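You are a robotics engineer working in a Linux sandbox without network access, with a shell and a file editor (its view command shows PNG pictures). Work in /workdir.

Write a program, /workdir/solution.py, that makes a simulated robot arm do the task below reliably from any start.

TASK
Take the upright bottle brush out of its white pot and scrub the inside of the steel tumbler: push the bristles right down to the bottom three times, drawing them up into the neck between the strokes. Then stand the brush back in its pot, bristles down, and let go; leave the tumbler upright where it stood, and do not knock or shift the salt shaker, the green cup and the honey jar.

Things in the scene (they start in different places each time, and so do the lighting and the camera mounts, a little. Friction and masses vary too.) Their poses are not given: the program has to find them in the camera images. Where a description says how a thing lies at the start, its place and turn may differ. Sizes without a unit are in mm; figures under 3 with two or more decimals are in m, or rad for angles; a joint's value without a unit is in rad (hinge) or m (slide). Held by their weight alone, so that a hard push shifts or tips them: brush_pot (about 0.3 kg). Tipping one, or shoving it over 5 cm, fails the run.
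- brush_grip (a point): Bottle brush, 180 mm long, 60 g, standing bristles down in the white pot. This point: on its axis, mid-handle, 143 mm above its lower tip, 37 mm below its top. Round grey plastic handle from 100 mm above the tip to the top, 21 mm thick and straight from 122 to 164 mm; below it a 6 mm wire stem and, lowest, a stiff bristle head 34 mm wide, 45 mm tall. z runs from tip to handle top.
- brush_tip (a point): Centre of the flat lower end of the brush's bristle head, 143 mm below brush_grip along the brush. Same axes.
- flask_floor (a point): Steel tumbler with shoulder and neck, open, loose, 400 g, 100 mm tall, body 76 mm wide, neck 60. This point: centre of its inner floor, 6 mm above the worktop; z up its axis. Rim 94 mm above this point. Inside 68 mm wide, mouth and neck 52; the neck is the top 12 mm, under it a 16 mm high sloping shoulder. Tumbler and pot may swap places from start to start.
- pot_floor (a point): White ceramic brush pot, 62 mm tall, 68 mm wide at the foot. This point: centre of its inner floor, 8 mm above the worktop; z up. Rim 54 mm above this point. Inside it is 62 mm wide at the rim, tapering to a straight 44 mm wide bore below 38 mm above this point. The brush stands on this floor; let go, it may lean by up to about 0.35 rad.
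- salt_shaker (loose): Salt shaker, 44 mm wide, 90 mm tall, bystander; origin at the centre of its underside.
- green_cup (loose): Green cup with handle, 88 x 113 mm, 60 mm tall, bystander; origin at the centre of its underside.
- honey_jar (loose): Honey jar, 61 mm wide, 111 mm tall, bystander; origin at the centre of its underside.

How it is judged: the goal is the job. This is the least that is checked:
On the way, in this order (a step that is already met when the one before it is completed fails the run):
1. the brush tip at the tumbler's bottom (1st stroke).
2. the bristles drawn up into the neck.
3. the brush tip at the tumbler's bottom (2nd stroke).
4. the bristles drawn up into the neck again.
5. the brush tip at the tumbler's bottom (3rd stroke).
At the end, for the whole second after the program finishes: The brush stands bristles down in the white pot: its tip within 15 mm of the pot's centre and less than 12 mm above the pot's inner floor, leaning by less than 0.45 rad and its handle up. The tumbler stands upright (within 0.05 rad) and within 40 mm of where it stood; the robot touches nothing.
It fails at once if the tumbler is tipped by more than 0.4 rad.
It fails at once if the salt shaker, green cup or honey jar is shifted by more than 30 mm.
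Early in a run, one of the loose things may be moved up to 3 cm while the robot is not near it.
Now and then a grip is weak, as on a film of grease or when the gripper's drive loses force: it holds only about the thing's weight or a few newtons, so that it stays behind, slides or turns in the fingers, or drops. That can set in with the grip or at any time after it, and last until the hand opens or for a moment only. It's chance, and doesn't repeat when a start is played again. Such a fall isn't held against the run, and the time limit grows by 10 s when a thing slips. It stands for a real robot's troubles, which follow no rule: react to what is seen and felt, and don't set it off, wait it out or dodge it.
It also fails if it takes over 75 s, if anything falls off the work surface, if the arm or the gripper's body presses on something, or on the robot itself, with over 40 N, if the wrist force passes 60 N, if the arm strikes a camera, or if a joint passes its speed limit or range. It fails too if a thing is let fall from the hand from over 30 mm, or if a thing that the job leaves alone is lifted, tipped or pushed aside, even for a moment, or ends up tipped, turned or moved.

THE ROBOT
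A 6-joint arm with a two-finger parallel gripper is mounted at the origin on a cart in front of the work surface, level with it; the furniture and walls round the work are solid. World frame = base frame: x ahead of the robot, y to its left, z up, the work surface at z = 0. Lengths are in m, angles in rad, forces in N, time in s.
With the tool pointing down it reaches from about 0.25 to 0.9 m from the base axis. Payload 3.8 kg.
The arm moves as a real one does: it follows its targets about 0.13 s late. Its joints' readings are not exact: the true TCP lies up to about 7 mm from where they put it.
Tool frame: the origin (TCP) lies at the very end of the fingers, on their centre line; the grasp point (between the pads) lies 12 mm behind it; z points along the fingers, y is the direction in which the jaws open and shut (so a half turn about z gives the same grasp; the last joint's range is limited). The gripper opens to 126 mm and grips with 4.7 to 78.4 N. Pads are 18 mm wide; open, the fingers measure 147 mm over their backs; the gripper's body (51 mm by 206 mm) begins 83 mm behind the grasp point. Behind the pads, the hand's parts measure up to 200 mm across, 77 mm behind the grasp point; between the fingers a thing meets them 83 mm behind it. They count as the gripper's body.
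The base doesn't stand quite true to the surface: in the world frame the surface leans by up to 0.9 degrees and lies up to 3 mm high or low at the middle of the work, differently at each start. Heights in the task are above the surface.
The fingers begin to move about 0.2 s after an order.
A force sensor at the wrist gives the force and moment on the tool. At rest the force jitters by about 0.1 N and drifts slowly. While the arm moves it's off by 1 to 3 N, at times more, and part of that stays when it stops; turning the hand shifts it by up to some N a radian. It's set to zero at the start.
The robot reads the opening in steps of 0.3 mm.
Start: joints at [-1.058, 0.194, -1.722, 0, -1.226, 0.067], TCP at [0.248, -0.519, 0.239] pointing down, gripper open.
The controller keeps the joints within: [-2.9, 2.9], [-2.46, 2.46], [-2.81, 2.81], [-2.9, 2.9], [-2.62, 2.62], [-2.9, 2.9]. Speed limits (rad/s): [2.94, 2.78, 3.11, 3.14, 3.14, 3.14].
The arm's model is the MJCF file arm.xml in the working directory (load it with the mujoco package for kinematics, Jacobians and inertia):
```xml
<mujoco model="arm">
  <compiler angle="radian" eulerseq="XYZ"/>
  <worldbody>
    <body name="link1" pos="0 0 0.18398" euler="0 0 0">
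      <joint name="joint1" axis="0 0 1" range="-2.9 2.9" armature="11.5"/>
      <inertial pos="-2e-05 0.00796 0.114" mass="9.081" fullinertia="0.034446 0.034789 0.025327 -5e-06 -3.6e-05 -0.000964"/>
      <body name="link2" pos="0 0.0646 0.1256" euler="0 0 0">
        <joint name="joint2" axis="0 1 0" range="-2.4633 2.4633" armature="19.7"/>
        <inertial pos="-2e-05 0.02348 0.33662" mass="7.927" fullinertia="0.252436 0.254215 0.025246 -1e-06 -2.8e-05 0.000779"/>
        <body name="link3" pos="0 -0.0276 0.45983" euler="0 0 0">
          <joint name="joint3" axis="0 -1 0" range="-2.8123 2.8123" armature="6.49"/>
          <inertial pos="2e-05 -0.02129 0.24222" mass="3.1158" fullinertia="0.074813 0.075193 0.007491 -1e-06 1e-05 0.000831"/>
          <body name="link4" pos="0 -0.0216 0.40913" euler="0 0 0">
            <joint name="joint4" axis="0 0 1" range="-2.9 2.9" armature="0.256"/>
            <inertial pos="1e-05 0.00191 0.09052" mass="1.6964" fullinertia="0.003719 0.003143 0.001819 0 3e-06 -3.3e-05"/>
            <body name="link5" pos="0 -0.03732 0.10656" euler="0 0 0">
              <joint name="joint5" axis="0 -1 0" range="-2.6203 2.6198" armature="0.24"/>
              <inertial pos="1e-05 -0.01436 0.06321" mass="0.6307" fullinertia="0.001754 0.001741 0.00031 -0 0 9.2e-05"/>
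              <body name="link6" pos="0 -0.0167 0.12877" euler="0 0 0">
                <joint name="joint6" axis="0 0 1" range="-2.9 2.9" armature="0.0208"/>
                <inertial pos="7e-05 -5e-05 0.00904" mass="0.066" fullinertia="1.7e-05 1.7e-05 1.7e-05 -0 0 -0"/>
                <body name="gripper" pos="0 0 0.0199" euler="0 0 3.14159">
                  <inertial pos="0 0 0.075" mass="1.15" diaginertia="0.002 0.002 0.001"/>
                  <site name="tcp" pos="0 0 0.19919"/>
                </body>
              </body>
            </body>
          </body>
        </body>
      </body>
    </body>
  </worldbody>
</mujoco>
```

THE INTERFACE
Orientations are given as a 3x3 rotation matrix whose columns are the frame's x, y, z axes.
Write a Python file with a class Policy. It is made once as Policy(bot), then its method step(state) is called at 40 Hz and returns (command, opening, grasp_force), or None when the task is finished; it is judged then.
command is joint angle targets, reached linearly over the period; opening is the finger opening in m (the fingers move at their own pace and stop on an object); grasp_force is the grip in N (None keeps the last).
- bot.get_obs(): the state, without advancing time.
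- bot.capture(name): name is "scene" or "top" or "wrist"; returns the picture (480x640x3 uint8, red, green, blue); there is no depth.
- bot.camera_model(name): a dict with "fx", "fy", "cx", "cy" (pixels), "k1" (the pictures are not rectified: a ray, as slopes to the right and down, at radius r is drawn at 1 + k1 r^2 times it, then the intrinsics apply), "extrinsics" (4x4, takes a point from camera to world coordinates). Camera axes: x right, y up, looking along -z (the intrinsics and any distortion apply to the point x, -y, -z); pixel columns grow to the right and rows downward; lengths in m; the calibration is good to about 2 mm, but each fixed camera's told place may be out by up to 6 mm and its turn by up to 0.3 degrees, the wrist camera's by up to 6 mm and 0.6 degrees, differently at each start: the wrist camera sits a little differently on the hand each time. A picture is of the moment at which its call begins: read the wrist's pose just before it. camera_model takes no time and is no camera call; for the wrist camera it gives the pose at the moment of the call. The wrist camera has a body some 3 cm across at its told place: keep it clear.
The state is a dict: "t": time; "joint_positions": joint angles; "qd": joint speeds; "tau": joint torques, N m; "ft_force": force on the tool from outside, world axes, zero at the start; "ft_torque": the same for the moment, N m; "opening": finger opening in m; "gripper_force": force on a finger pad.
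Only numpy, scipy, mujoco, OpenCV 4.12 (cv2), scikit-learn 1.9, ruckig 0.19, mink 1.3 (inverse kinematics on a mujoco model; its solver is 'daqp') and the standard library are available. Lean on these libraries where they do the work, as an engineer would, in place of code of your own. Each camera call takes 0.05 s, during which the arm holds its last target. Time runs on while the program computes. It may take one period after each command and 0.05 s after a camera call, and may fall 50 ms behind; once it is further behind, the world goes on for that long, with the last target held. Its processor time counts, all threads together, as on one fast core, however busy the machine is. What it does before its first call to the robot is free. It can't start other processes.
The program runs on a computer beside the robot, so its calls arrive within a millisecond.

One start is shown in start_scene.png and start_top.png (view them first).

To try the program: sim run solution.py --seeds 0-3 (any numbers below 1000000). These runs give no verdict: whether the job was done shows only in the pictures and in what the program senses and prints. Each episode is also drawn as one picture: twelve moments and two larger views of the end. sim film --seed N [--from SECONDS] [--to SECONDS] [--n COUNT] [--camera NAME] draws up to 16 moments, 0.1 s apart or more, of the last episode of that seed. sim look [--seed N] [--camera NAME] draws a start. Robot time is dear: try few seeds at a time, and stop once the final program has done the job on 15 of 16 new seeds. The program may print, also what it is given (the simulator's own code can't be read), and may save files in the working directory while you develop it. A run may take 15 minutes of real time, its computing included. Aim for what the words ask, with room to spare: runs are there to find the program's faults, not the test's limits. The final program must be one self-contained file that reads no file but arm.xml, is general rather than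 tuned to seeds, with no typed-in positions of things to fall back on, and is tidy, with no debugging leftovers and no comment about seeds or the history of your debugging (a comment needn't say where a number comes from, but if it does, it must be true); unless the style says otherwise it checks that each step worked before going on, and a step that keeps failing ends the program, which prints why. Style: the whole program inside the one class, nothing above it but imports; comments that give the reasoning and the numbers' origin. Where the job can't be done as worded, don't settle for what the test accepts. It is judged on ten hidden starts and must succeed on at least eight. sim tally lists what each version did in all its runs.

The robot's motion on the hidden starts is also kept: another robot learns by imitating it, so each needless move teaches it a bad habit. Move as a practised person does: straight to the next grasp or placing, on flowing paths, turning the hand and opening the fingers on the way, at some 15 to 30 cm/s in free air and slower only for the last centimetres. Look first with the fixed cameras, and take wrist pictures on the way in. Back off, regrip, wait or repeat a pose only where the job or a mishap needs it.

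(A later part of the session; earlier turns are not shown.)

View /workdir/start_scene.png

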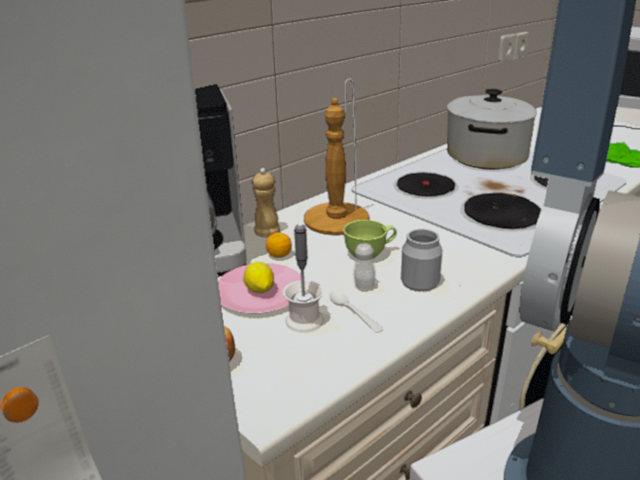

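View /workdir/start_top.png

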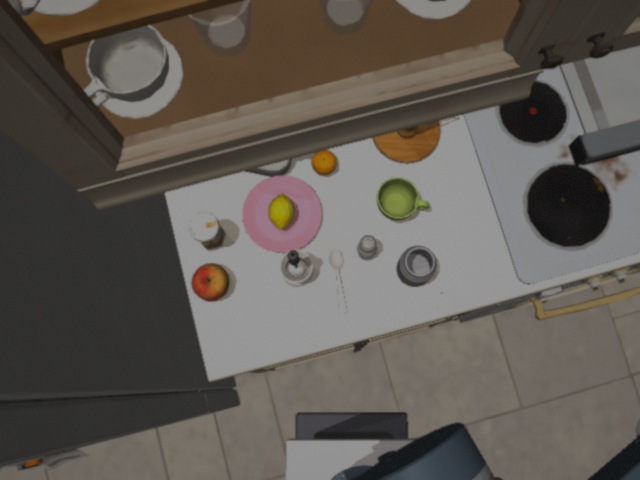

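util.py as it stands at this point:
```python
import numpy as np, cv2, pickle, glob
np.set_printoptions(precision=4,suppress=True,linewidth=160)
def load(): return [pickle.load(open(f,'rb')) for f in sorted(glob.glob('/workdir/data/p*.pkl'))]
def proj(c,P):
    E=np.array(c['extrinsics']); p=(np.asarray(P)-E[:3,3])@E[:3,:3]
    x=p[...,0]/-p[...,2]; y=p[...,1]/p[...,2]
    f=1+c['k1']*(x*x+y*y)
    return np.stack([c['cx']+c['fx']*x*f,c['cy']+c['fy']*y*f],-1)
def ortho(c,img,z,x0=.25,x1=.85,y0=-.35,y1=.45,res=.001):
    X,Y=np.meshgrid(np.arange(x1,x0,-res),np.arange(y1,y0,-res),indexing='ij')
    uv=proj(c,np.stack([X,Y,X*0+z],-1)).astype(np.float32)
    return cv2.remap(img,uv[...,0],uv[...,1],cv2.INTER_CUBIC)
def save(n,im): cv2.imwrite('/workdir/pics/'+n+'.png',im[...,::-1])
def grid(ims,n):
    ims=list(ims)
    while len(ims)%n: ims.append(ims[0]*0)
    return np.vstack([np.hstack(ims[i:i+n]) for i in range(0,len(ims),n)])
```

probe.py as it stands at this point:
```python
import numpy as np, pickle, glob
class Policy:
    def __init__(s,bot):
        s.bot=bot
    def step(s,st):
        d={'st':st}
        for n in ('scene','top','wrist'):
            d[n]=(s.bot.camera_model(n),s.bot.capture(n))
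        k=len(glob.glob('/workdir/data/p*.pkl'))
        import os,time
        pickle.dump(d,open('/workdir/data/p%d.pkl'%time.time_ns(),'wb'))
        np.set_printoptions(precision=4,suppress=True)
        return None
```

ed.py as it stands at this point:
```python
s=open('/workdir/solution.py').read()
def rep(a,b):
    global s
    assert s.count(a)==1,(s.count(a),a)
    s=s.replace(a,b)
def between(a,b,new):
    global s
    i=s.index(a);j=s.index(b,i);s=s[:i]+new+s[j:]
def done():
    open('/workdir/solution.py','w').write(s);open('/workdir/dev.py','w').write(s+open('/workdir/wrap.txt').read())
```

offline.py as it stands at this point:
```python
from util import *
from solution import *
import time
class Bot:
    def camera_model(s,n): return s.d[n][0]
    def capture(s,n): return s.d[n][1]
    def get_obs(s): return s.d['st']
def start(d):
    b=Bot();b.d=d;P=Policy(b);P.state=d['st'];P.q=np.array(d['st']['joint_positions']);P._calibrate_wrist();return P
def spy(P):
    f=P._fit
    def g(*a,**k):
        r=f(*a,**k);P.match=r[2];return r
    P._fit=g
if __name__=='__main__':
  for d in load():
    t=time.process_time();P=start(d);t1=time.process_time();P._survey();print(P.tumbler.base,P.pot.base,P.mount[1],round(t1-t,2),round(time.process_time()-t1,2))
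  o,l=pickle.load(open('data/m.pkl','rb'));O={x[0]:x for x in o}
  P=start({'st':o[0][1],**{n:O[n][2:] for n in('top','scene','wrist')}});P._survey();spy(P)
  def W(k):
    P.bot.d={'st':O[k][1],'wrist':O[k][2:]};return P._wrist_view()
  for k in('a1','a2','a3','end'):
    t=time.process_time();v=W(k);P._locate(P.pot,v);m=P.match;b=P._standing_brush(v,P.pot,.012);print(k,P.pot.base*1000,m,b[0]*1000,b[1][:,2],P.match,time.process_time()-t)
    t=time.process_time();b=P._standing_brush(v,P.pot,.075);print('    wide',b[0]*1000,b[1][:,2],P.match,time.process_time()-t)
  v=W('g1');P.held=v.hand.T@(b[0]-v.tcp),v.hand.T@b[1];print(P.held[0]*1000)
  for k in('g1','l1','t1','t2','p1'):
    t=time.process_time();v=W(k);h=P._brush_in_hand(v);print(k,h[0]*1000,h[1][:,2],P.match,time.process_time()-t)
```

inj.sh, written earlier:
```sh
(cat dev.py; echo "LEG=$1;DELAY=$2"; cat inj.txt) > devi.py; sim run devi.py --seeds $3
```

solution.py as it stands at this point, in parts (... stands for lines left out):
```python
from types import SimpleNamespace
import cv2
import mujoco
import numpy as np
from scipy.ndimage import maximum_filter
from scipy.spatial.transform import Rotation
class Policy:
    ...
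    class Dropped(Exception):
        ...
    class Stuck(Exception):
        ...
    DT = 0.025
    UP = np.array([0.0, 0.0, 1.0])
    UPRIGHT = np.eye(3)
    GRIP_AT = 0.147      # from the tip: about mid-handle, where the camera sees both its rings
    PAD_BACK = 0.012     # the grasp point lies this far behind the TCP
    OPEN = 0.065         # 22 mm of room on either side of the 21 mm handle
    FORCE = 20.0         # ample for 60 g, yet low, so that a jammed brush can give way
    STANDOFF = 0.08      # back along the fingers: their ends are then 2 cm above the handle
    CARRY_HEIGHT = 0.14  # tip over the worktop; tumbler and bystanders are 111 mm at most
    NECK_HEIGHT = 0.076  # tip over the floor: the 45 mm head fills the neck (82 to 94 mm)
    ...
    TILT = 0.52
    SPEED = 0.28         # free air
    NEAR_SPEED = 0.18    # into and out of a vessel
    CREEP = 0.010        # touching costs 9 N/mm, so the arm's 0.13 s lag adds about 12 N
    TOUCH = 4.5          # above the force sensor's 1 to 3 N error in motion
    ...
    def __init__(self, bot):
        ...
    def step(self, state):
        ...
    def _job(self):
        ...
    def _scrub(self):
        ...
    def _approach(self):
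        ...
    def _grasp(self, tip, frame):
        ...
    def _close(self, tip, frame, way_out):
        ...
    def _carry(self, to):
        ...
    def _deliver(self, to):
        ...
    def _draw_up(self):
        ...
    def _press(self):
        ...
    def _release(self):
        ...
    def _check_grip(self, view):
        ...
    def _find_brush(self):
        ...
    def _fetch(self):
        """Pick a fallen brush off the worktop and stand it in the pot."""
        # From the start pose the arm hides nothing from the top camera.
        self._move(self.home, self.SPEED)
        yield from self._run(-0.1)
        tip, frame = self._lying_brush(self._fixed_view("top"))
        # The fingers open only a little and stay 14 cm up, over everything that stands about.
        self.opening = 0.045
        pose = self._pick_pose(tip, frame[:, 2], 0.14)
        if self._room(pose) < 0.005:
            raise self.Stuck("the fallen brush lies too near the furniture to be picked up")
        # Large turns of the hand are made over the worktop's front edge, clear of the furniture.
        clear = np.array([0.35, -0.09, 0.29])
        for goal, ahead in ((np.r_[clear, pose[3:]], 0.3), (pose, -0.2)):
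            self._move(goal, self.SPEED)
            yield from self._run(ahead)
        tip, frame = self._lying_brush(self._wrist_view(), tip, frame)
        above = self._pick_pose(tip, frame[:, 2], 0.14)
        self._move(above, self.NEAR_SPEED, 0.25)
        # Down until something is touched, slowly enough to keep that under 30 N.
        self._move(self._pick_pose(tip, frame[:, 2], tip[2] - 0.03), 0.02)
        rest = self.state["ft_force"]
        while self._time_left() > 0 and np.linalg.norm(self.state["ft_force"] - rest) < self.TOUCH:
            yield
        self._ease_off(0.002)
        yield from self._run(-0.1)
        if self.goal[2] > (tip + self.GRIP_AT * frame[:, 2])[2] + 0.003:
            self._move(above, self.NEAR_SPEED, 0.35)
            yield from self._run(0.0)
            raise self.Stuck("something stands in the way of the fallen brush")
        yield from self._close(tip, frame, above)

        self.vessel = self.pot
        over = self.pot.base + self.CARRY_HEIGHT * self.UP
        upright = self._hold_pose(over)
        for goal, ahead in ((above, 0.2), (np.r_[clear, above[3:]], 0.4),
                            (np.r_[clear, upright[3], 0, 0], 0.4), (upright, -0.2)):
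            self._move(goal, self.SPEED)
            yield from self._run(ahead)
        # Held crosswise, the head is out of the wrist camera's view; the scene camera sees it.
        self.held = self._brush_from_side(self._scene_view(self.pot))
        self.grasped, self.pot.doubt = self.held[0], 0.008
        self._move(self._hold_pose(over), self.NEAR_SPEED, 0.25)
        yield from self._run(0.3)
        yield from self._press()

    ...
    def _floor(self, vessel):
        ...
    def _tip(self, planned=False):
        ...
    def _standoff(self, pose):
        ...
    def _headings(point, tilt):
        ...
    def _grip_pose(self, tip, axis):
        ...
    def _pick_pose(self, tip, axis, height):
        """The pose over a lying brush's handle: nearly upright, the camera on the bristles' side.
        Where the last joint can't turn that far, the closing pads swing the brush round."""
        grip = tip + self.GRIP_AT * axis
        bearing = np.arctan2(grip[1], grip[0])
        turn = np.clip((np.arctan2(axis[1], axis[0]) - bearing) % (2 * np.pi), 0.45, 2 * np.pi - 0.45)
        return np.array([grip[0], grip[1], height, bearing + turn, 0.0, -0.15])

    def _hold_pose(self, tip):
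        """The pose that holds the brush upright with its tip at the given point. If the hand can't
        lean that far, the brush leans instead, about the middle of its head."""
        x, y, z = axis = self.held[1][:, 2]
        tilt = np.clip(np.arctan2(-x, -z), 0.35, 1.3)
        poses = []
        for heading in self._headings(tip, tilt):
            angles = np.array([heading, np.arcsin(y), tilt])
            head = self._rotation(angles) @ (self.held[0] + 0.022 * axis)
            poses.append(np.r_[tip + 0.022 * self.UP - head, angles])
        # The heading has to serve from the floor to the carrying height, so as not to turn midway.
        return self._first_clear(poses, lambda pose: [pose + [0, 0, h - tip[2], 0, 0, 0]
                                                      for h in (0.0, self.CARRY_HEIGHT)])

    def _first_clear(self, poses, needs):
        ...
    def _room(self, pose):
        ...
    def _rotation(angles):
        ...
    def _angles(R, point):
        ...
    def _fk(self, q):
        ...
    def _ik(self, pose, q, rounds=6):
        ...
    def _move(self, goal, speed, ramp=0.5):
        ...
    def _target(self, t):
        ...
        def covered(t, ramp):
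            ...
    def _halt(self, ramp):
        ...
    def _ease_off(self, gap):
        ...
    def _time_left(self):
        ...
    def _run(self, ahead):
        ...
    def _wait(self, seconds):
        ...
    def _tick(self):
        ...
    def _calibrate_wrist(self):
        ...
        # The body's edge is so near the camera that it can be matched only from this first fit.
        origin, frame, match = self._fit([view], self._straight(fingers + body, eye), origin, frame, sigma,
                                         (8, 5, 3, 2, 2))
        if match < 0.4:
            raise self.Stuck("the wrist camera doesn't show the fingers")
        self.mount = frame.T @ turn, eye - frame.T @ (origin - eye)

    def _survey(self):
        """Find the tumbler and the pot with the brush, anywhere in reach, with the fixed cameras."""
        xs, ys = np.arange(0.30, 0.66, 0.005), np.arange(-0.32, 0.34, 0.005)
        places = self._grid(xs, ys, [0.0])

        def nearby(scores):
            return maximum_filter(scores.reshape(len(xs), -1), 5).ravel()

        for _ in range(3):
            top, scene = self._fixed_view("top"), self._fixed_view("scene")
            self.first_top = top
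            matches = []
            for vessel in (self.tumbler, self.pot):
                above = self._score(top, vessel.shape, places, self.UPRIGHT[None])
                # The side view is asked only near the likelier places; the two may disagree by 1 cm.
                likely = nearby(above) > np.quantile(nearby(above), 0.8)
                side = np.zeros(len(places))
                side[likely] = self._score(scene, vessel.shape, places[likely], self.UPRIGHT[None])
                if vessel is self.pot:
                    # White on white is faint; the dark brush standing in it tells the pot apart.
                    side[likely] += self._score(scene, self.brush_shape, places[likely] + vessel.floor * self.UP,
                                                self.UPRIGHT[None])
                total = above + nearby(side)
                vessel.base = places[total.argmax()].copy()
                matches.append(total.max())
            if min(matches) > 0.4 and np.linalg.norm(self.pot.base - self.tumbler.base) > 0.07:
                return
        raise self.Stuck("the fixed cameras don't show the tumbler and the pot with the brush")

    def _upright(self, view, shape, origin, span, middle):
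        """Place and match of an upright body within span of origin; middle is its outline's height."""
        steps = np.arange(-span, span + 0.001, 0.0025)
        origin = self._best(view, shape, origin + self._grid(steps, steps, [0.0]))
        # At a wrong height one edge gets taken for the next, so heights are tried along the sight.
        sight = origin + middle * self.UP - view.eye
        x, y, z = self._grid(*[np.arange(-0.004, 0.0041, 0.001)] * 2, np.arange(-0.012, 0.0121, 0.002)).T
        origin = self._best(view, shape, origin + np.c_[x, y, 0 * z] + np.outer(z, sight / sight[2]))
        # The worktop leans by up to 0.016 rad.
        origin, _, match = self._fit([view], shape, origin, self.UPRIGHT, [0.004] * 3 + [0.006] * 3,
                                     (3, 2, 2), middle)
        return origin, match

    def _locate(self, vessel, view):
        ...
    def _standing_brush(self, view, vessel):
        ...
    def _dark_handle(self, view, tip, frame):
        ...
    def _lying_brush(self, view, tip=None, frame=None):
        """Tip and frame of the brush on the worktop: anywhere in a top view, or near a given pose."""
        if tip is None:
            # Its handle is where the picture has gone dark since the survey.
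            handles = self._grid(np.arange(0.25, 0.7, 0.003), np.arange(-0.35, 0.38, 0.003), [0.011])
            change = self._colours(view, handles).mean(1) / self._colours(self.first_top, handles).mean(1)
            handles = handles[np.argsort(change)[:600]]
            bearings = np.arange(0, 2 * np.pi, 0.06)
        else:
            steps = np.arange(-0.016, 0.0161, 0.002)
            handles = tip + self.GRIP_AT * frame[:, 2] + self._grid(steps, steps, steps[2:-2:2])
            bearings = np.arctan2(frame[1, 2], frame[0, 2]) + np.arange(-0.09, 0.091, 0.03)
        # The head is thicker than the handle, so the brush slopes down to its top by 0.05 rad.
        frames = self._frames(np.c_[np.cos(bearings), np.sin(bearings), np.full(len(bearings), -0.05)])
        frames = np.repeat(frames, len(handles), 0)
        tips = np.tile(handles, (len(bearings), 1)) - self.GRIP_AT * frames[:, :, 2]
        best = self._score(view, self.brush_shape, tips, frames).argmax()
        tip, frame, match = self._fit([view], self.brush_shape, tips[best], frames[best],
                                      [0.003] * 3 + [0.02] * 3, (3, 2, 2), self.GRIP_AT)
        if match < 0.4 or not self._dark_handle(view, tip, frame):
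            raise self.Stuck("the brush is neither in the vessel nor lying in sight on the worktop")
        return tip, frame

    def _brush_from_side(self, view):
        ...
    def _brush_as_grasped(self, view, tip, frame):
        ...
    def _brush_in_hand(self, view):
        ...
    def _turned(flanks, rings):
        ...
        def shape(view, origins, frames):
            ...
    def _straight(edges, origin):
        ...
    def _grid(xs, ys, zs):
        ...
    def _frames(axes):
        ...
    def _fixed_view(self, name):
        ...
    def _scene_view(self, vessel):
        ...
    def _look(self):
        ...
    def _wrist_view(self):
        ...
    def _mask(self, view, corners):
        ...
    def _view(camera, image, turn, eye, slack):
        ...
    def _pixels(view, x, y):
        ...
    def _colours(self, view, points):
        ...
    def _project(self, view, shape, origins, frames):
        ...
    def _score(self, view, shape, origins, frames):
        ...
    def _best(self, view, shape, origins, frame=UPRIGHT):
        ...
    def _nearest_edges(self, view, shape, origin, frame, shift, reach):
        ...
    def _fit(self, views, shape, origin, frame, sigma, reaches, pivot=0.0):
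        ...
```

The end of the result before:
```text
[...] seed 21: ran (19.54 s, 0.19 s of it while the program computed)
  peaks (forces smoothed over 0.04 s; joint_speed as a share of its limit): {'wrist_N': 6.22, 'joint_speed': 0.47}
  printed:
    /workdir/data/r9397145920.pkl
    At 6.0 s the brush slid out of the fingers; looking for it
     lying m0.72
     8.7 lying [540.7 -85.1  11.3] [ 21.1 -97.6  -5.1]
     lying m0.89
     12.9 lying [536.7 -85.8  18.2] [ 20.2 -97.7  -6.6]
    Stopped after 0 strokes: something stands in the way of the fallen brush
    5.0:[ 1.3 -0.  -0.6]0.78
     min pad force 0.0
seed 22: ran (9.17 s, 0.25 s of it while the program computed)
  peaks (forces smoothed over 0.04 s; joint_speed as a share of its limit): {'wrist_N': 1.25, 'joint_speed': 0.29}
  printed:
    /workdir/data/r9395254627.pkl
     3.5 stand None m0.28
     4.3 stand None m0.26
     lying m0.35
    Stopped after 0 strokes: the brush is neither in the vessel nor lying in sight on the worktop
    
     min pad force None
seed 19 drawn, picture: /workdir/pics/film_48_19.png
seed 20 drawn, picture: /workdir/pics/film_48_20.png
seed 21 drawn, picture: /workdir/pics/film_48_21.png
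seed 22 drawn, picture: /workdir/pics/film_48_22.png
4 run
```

```bash
cd /workdir; python -c "
from util import *
p,l=pickle.load(open('data/r9395254627.pkl','rb'));print(l[100][:7],len(p))
ims=[p[i][2] for i in(1,2,3,4)]
for f in('9395245093','9395246505','9397145920'):
    p,l=pickle.load(open('data/r%s.pkl'%f,'rb'))
    for x in p[-2:] if f[3]=='7' else p[-1:]:
        I=x[2].copy()
        for P in x[5]:
            for q in P:I[int(q[1]+.5),int(q[0]+.5)]=(0,255,0)
        ims.append(I)
l=np.array(l);print(l[-40::4,[0,3,9,10,11,12]])
save('a',grid(ims,3))"
```

View /workdir/pics/a.png

```text
[2.7167 0.537  0.0489 0.217  0.8919 0.     0.4535] 10
[[17.2667  0.0617  0.0617  0.8265  1.6187  5.2578]
 [17.3667  0.0641  0.0607  0.9269  1.6541  5.8342]
 [17.4667  0.0641  0.0607  1.3801  1.6686  5.8756]
 [17.5667  0.0663  0.0606  1.2167  1.4938  5.959 ]
 [17.6667  0.0753  0.0607  1.6493  1.4776  5.6266]
 [17.7667  0.0911  0.0634 -0.0509 -0.9768 -1.134 ]
 [17.8667  0.1091  0.0751 -1.0767  0.3509 -0.7492]
 [17.9667  0.1258  0.0953  0.4573 -0.3144  0.7562]
 [18.0667  0.1365  0.1151  0.7417  0.0624  1.2761]
 [18.1667  0.1399  0.13   -0.7624  0.819   0.7598]]
```

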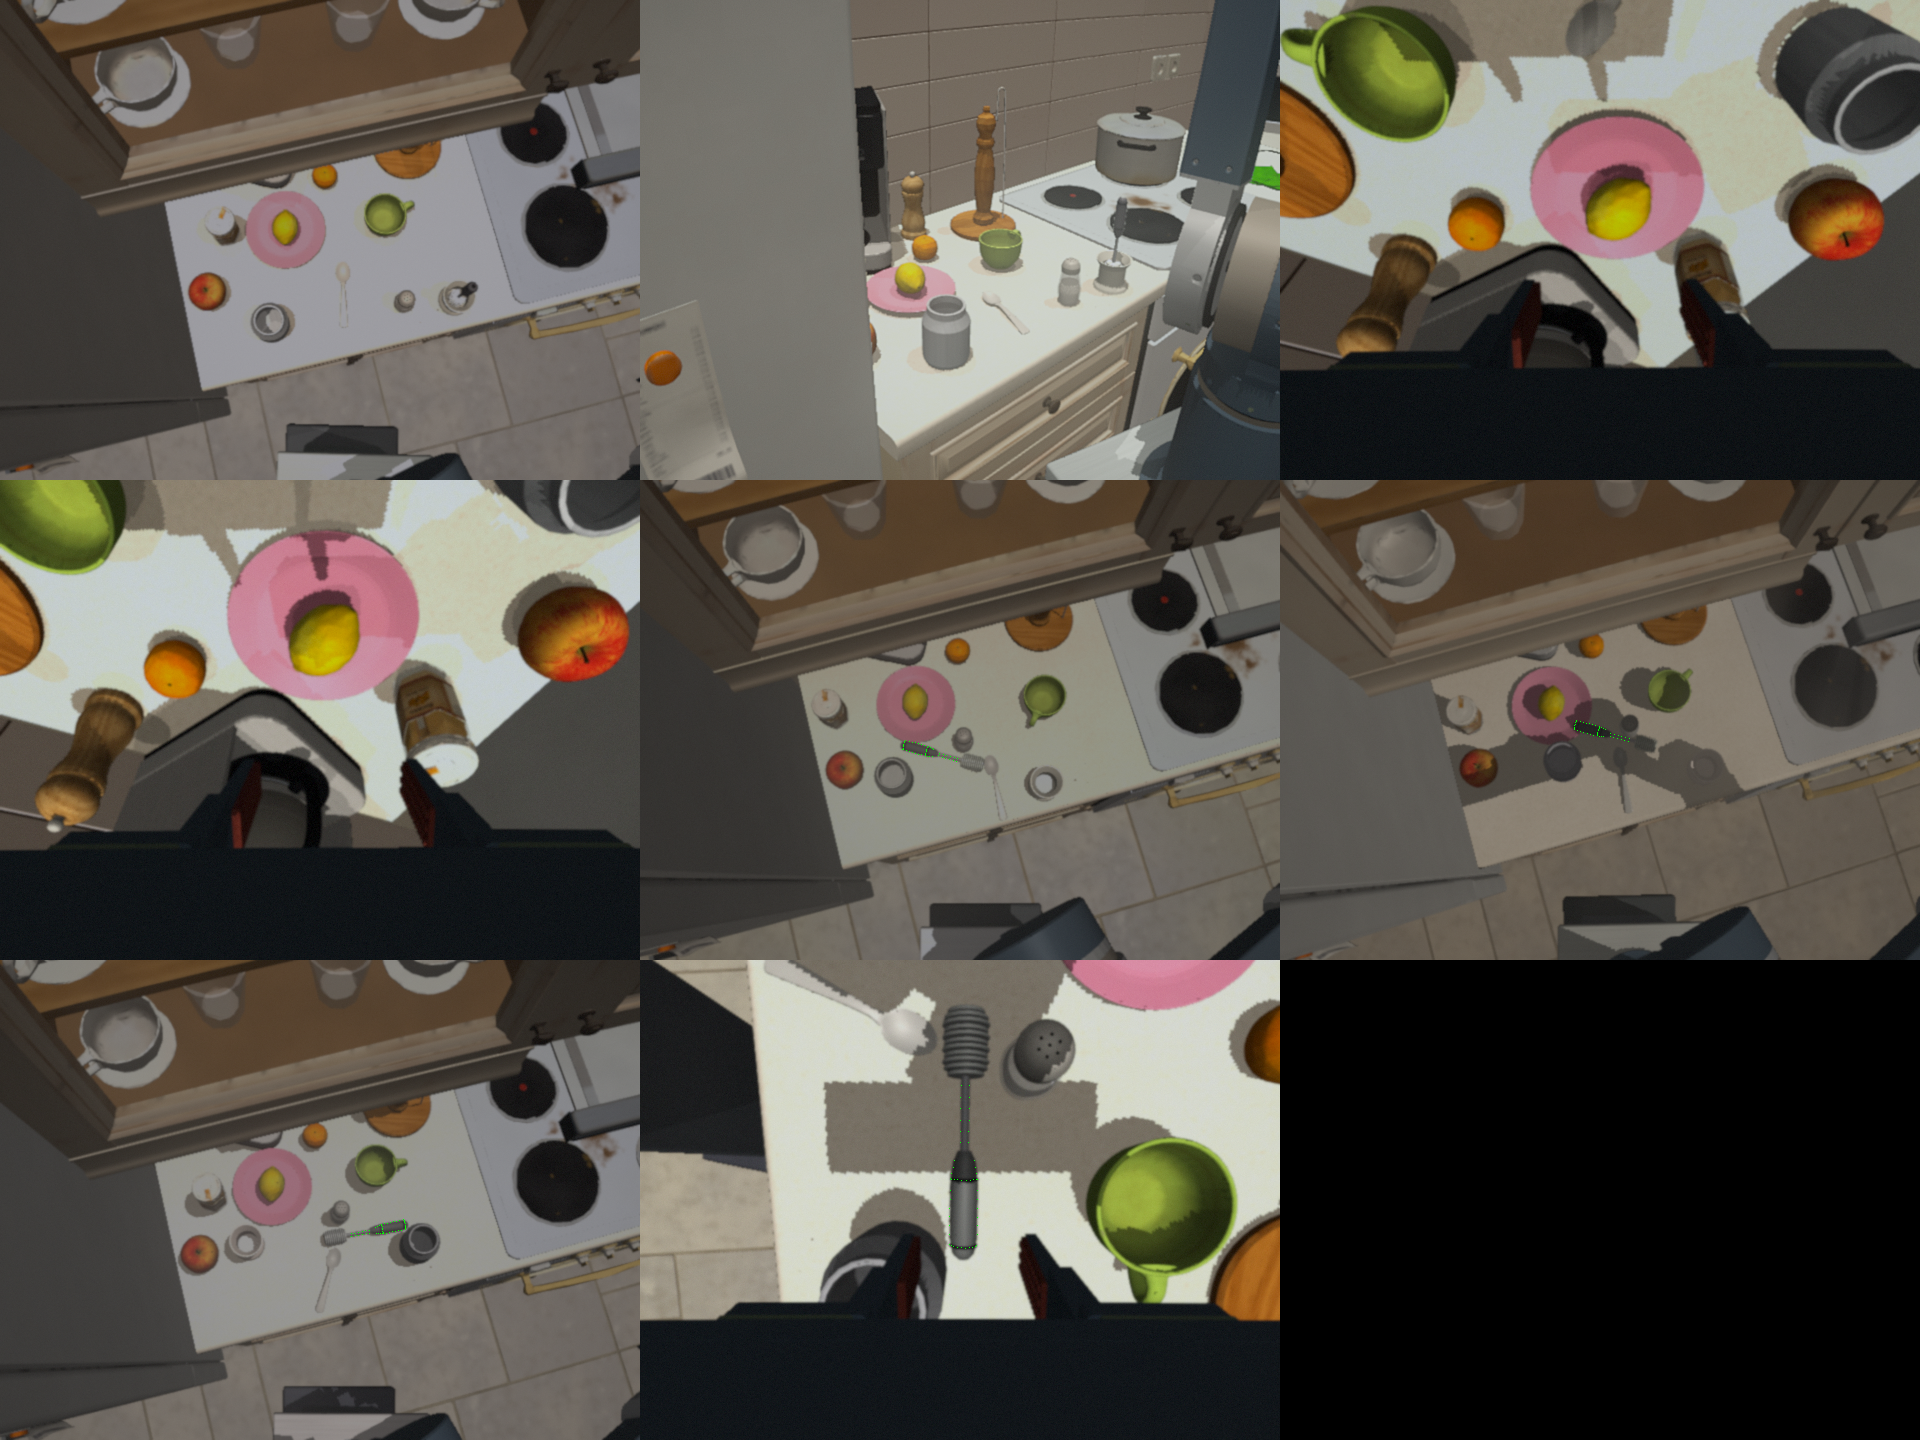

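```bash
cd /workdir; sim run probe.py --seeds 22-53 | tail -1; python - <<'E'
from ed import *
between("    def _survey(self):","    def _upright(",'''    def _survey(self):
        """Find the tumbler and the pot with the brush, anywhere in reach, with the fixed cameras."""
        xs, ys = np.arange(0.30, 0.66, 0.005), np.arange(-0.32, 0.34, 0.005)
        places = self._grid(xs, ys, [0.0])

        def nearby(scores):
            return maximum_filter(scores.reshape(len(xs), -1), 5).ravel()

        for _ in range(3):
            top, scene = self._fixed_view("top"), self._fixed_view("scene")
            self.first_top = top
            worktop = np.quantile(self._colours(top, places).mean(1), 0.75)
            matches = []
            for vessel in (self.tumbler, self.pot):
                above = self._score(top, vessel.shape, places, self.UPRIGHT[None])
                # Both are colourless, unlike the round fruit and the cup; lamps tint by up to 0.1.
                colour = self._colours(top, places + vessel.rim * self.UP)
                above -= 2 * np.maximum(np.ptp(colour, axis=1) / colour.max(1) - 0.12, 0)
                if vessel is self.pot:
                    # White on white is faint; the dark handle standing in it tells the pot apart.
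                    above += np.minimum(1 - self._colours(top, places + 0.15 * self.UP).max(1) / worktop, 0.3)
                # The side view is asked only near the likelier places; the two may disagree by 1 cm.
                likely = nearby(above) > np.quantile(nearby(above), 0.8)
                side = np.zeros(len(places))
                side[likely] = self._score(scene, vessel.shape, places[likely], self.UPRIGHT[None])
                if vessel is self.pot:
                    side[likely] += self._score(scene, self.brush_shape, places[likely] + vessel.floor * self.UP,
                                                self.UPRIGHT[None])
                total = above + nearby(side)
                if vessel is self.pot:
                    total[np.linalg.norm(places - self.tumbler.base, axis=1) < 0.07] = 0
                vessel.base = places[total.argmax()].copy()
                matches.append(total.max())
            if min(matches) > 0.4:
                return
        raise self.Stuck("the fixed cameras don't show the tumbler and the pot with the brush")

''')
done()
E
cat > surv.py <<'E'
from util import *
import offline,types
src=open('solution.py').read().replace("                matches.append(total.max())","                matches.append(total.max());far=np.linalg.norm(places-vessel.base,axis=1)>.035;self.dbg=getattr(self,'dbg',[])+[*vessel.base[:2],total.max(),total[far].max(),*places[far][total[far].argmax(),:2]]")
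ns={};exec(src,ns);offline.Policy=ns['Policy']
D=load()
for f in sorted(glob.glob('data/r*.pkl')+glob.glob('old/r*.pkl'))[-12:]:
    p,_=pickle.load(open(f,'rb'));D.append({'st':p[0][0],'wrist':p[0][1:3],'top':p[1][1:3],'scene':p[2][1:3]})
R=[];ims=[]
for d in D:
    P=offline.start(d);P._survey();R.append(P.dbg)
    I=d['top'][1].copy()
    for v,c in((P.tumbler,(255,0,0)),(P.pot,(0,255,0))):cv2.circle(I,tuple(proj(d['top'][0],v.base+[0,0,v.rim]).round().astype(int).tolist()),26,c,2)
    ims.append(cv2.resize(I[170:370,180:540],None,fx=.66,fy=.66))
R=np.array(R);print(R[np.argsort(R[:,8]-R[:,9])[:8]].round(2));print(R[np.argsort(R[:,2]-R[:,3])[:6]].round(2));print(R.min(0),R.max(0));save('a',grid(ims,8))
E
python surv.py
```

View /workdir/pics/a.png

```text
32 run
[[ 0.5   0.21  1.11  0.46  0.56  0.01  0.47 -0.1   1.45  1.15  0.44 -0.08]
 [ 0.43  0.17  1.11  0.52  0.39  0.17  0.52 -0.1   1.39  0.95  0.48 -0.09]
 [ 0.43  0.17  1.11  0.52  0.39  0.17  0.52 -0.1   1.39  0.95  0.48 -0.09]
 [ 0.43  0.17  1.11  0.52  0.39  0.17  0.52 -0.1   1.39  0.95  0.48 -0.09]
 [ 0.46  0.07  1.15  0.56  0.56 -0.15  0.57 -0.15  1.29  0.83  0.53 -0.13]
 [ 0.44  0.21  1.2   0.52  0.48 -0.13  0.49 -0.14  1.38  0.9   0.63 -0.08]
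 [ 0.48 -0.15  0.98  0.47  0.44 -0.2   0.45  0.16  1.32  0.8   0.62 -0.06]
 [ 0.51 -0.16  1.06  0.57  0.47  0.21  0.47  0.22  1.3   0.76  0.51  0.06]]
[[ 0.52 -0.14  0.84  0.54  0.46  0.2   0.46  0.2   1.35  0.73  0.61 -0.02]
 [ 0.46 -0.15  0.89  0.46  0.44  0.21  0.44  0.21  1.39  0.79  0.52  0.13]
 [ 0.44  0.18  1.05  0.57  0.46  0.2   0.5  -0.12  1.51  0.76  0.66  0.15]
 [ 0.52 -0.13  1.03  0.55  0.49  0.16  0.5   0.16  1.55  0.79  0.66  0.18]
 [ 0.45 -0.15  0.95  0.46  0.4   0.16  0.41  0.17  1.37  0.78  0.42  0.27]
 [ 0.45 -0.15  0.95  0.46  0.4   0.16  0.41  0.17  1.37  0.78  0.42  0.27]]
[ 0.385  -0.215   0.8365  0.3921  0.39   -0.27    0.395  -0.2     1.2588  0.6586  0.38   -0.32  ] [0.565  0.245  1.227  0.5924 0.56   0.21   0.565  0.22   1.6227 1.1502 0.655  0.27  ]
```

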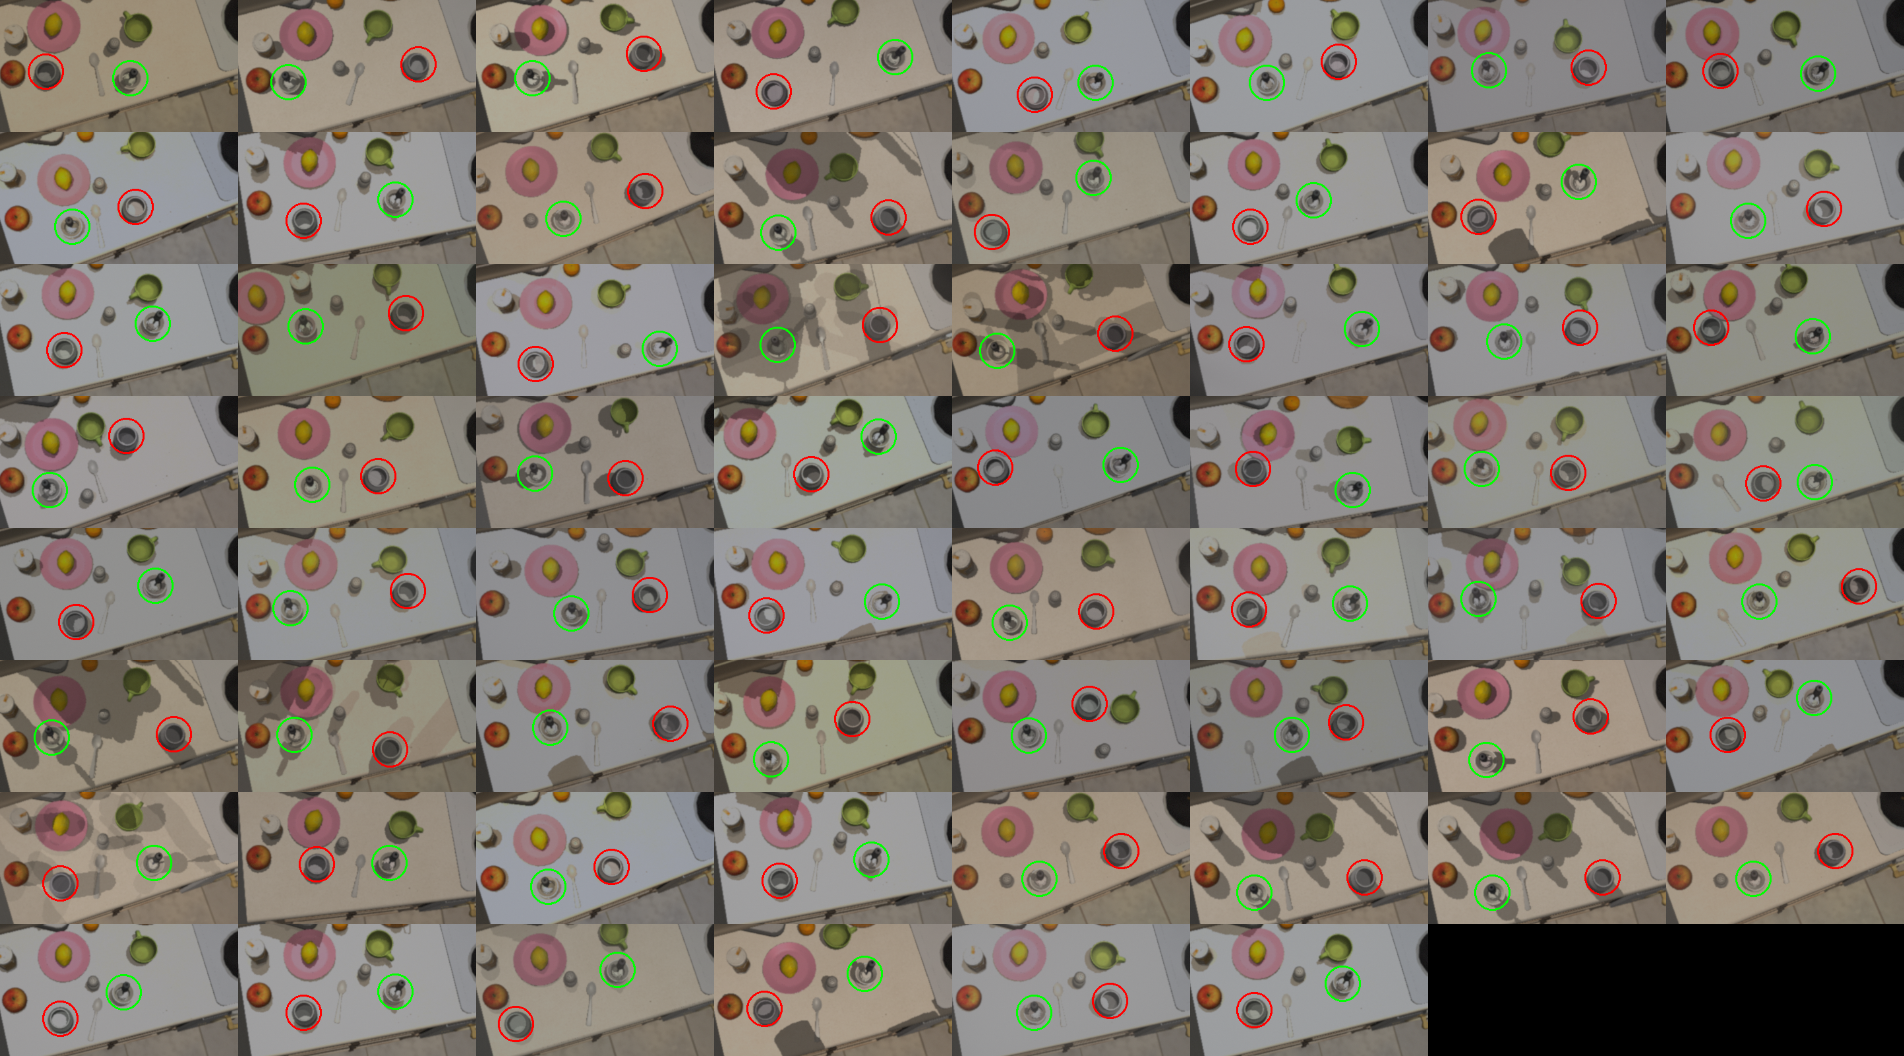

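```bash
cd /workdir; python - <<'E'
from ed import *
rep("if min(matches) > 0.4:","if min(matches) > 0.65:")
rep("if match < 0.4 or not self._dark_handle(view, tip, frame):","if match < 0.52:")
s_=None
import ed
ed.s=ed.s.replace("frame[:, 2], 0.14)","frame[:, 2], 0.12)")
rep("stay 14 cm up","stay 12 cm up")
rep('''        Where the last joint can't turn that far, the closing pads swing the brush round."""
        grip = tip + self.GRIP_AT * axis
''','''        Where the last joint can't turn that far, the closing pads swing the brush round."""
        grip = tip + 0.13 * axis   # near the stem, away from whatever the handle's end fell against
''')
rep("0.35, 1.3)","0.35, 1.25)")
rep("self._ease_off(0.002)","self._ease_off(0.001)")
rep("if self._room(pose) < 0.005:","if self._room(pose) < 0:")
rep("(tip + self.GRIP_AT * frame[:, 2])[2] + 0.003","(tip + self.GRIP_AT * frame[:, 2])[2]")
done()
E
mv data/r*.pkl old; sh inj.sh 1 0.5 19-22 | grep -v drawn;  sh inj.sh 2 0.6 23-24 | grep -v drawn
```

```text
seed 19: ran (56.73 s, 0.23 s of it while the program computed)
  peaks (forces smoothed over 0.04 s; joint_speed as a share of its limit): {'wrist_N': 39.24, 'joint_speed': 0.64}
  printed:
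    /workdir/data/r9966240835.pkl
    At 5.8 s the brush slid out of the fingers; looking for it
     lying m0.79
     8.9 lying [354.9 200.7  11.3] [-0.1 99.9 -5. ]
     lying m0.83
     12.7 lying [353.6 188.1  12.8] [-2.4 99.8 -6. ]
     side [127.8  -0.1  12.9] [130.1  -1.7   7. ]
     28.5 stand (array([-4.4, -4.9,  6. ]), array([26.9, 28.6])) m0.50
    At 34.0 s the grip is weak: 20 N, brush moved 7 mm
     34.0 loc tumbler [454.5 212.1   0.6] [ 4.5 -2.9  0.6] m0.54
     36.2 stand (array([-0.5,  1.3, -0.6]), array([ 1.1, -1.2])) m0.55
    At 39.5 s the fingers missed the brush; looking for it
     40.5 stand (array([-4.6, -1.1,  2.4]), array([30. ,  3.1])) m0.60
     46.0 loc tumbler [455.  212.3   2.3] [  0.5   0.3 -10.2] m0.59
     51.7 loc pot [ 439.6 -101.2    3.5] [0. 0. 0.] m0.37
    At 52.2 s the brush caught 52 mm above the floor
     53.0 loc pot [ 433.7 -102.7    1.8] [-5.9 -1.5 -1.7] m0.49
     55.4 stand (array([ 0.9, -0.3, -0.4]), array([0., 0.])) m0.82
    Done at 55.4 s: three strokes, and the brush stands in its pot
    4.8:[ 0.5  0.1 -0.3]0.77 <pot 2.6> 32.4:[ 3.5  1.5 -2.5]0.35 34.0:[ 0.9  3.3 -0.6]0.44 <tumbler 11.9> 43.8:[0.4 0.2 0. ]0.82 46.0:[ 0.4 -0.5 -0.1]0.61 <tumbler -7.2> 48.3:[-0.   0.2  0.1]0.86 <tumbler -0.1> 50.1:[0.  0.1 0.1]0.84 51.7:[ 0.  -0.1  0.1]0.80 53.0:[-0.9 -0.7  0.2]0.81 <pot -1.8>
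     min pad force 0.0
seed 20: ran (19.37 s, 0.12 s of it while the program computed)
  peaks (forces smoothed over 0.04 s; joint_speed as a share of its limit): {'wrist_N': 24.21, 'joint_speed': 0.61}
  printed:
    /workdir/data/r9966480037.pkl
    At 4.9 s the brush slid out of the fingers; looking for it
     lying m0.80
     7.8 lying [547.   88.1  10.9] [24.1 96.9 -5.2]
     lying m0.72
     11.6 lying [549.5  95.3  15.7] [24.2 96.8 -6.3]
    Stopped after 0 strokes: something stands in the way of the fallen brush
    3.9:[ 0.8 -0.  -0.2]0.74
     min pad force 0.0
seed 21: ran (20.47 s, 0.17 s of it while the program computed)
  peaks (forces smoothed over 0.04 s; joint_speed as a share of its limit): {'wrist_N': 33.53, 'joint_speed': 0.47}
  printed:
    /workdir/data/r9966645216.pkl
    At 6.0 s the brush slid out of the fingers; looking for it
     lying m0.72
     8.7 lying [540.7 -85.1  11.3] [ 21.1 -97.6  -5.1]
     lying m0.85
     12.9 lying [536.6 -85.4  19.5] [ 20.1 -97.7  -7.6]
    Stopped after 0 strokes: something stands in the way of the fallen brush
    5.0:[ 1.3 -0.  -0.6]0.78
     min pad force 0.0
seed 22: ran (9.17 s, 0.12 s of it while the program computed)
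  peaks (forces smoothed over 0.04 s; joint_speed as a share of its limit): {'wrist_N': 5.3, 'joint_speed': 0.61}
  printed:
    /workdir/data/r9965410932.pkl
    At 5.0 s the brush slid out of the fingers; looking for it
     lying m0.33
    Stopped after 0 strokes: the brush is neither in the vessel nor lying in sight on the worktop
    4.0:[ 0.4 -0.1 -0.1]0.80
     min pad force 0.0
4 run
seed 23: ran (17.99 s, 0.19 s of it while the program computed)
  peaks (forces smoothed over 0.04 s; joint_speed as a share of its limit): {'wrist_N': 16.14, 'joint_speed': 0.39}
  printed:
    /workdir/data/r210598382.pkl
     6.7 loc tumbler [ 461.5 -147.6    6.2] [1.5 2.4 6.2] m0.77
    At 13.5 s the brush slid out of the fingers; looking for it
     lying m0.52
    Stopped after 3 strokes: the brush is neither in the vessel nor lying in sight on the worktop
    4.9:[ 0.9  0.1 -0.5]0.78 6.7:[-0.2 -0.4  0.2]0.72 <tumbler 2.2> 8.8:[ 0.4  0.1 -0.2]0.78 <tumbler 0.0> 10.6:[0.  0.1 0.1]0.76 <tumbler -0.1> 12.4:[ 0. -0.  0.]0.82
     min pad force 0.0
seed 24: ran (44.76 s, 0.26 s of it while the program computed)
  peaks (forces smoothed over 0.04 s; joint_speed as a share of its limit): {'wrist_N': 35.0, 'joint_speed': 0.64}
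  printed:
    /workdir/data/r209853779.pkl
    At 4.3 s the grip is weak: 20 N, brush moved 8 mm
     6.9 stand (array([ 8.7,  0.1, -3.4]), array([0., 0.])) m0.81
     11.5 loc tumbler [445.3 199.    1.6] [10.3 -6.   1.6] m0.80
    At 18.2 s the brush slid out of the fingers; looking for it
     lying m0.77
     20.6 lying [510.7 -63.9  11.3] [ 18.9 -98.1  -5.4]
     lying m0.82
     24.9 lying [517.  -65.8  14.6] [ 13.  -98.9  -7.5]
     side [128.7  -0.6   4.7] [130.1  -1.8  -1.9]
     43.3 stand (array([-12.4,  -3.6,   5.5]), array([34.7, 23.6])) m0.87
    Done at 43.3 s: three strokes, and the brush stands in its pot
    4.3:[ 6.4  0.  -5.3]0.77 <pot 1.4> 9.7:[ 0.2  0.  -0. ]0.82 11.5:[0.1 0.1 0. ]0.85 <tumbler 3.8> 13.5:[-0.  -0.   0.1]0.83 <tumbler -0.0> 15.3:[-0.1  0.   0.1]0.81 <tumbler -0.0> 17.0:[ 0.1 -0.   0. ]0.83 <pot 2.1>
     min pad force 0.0
2 run
```

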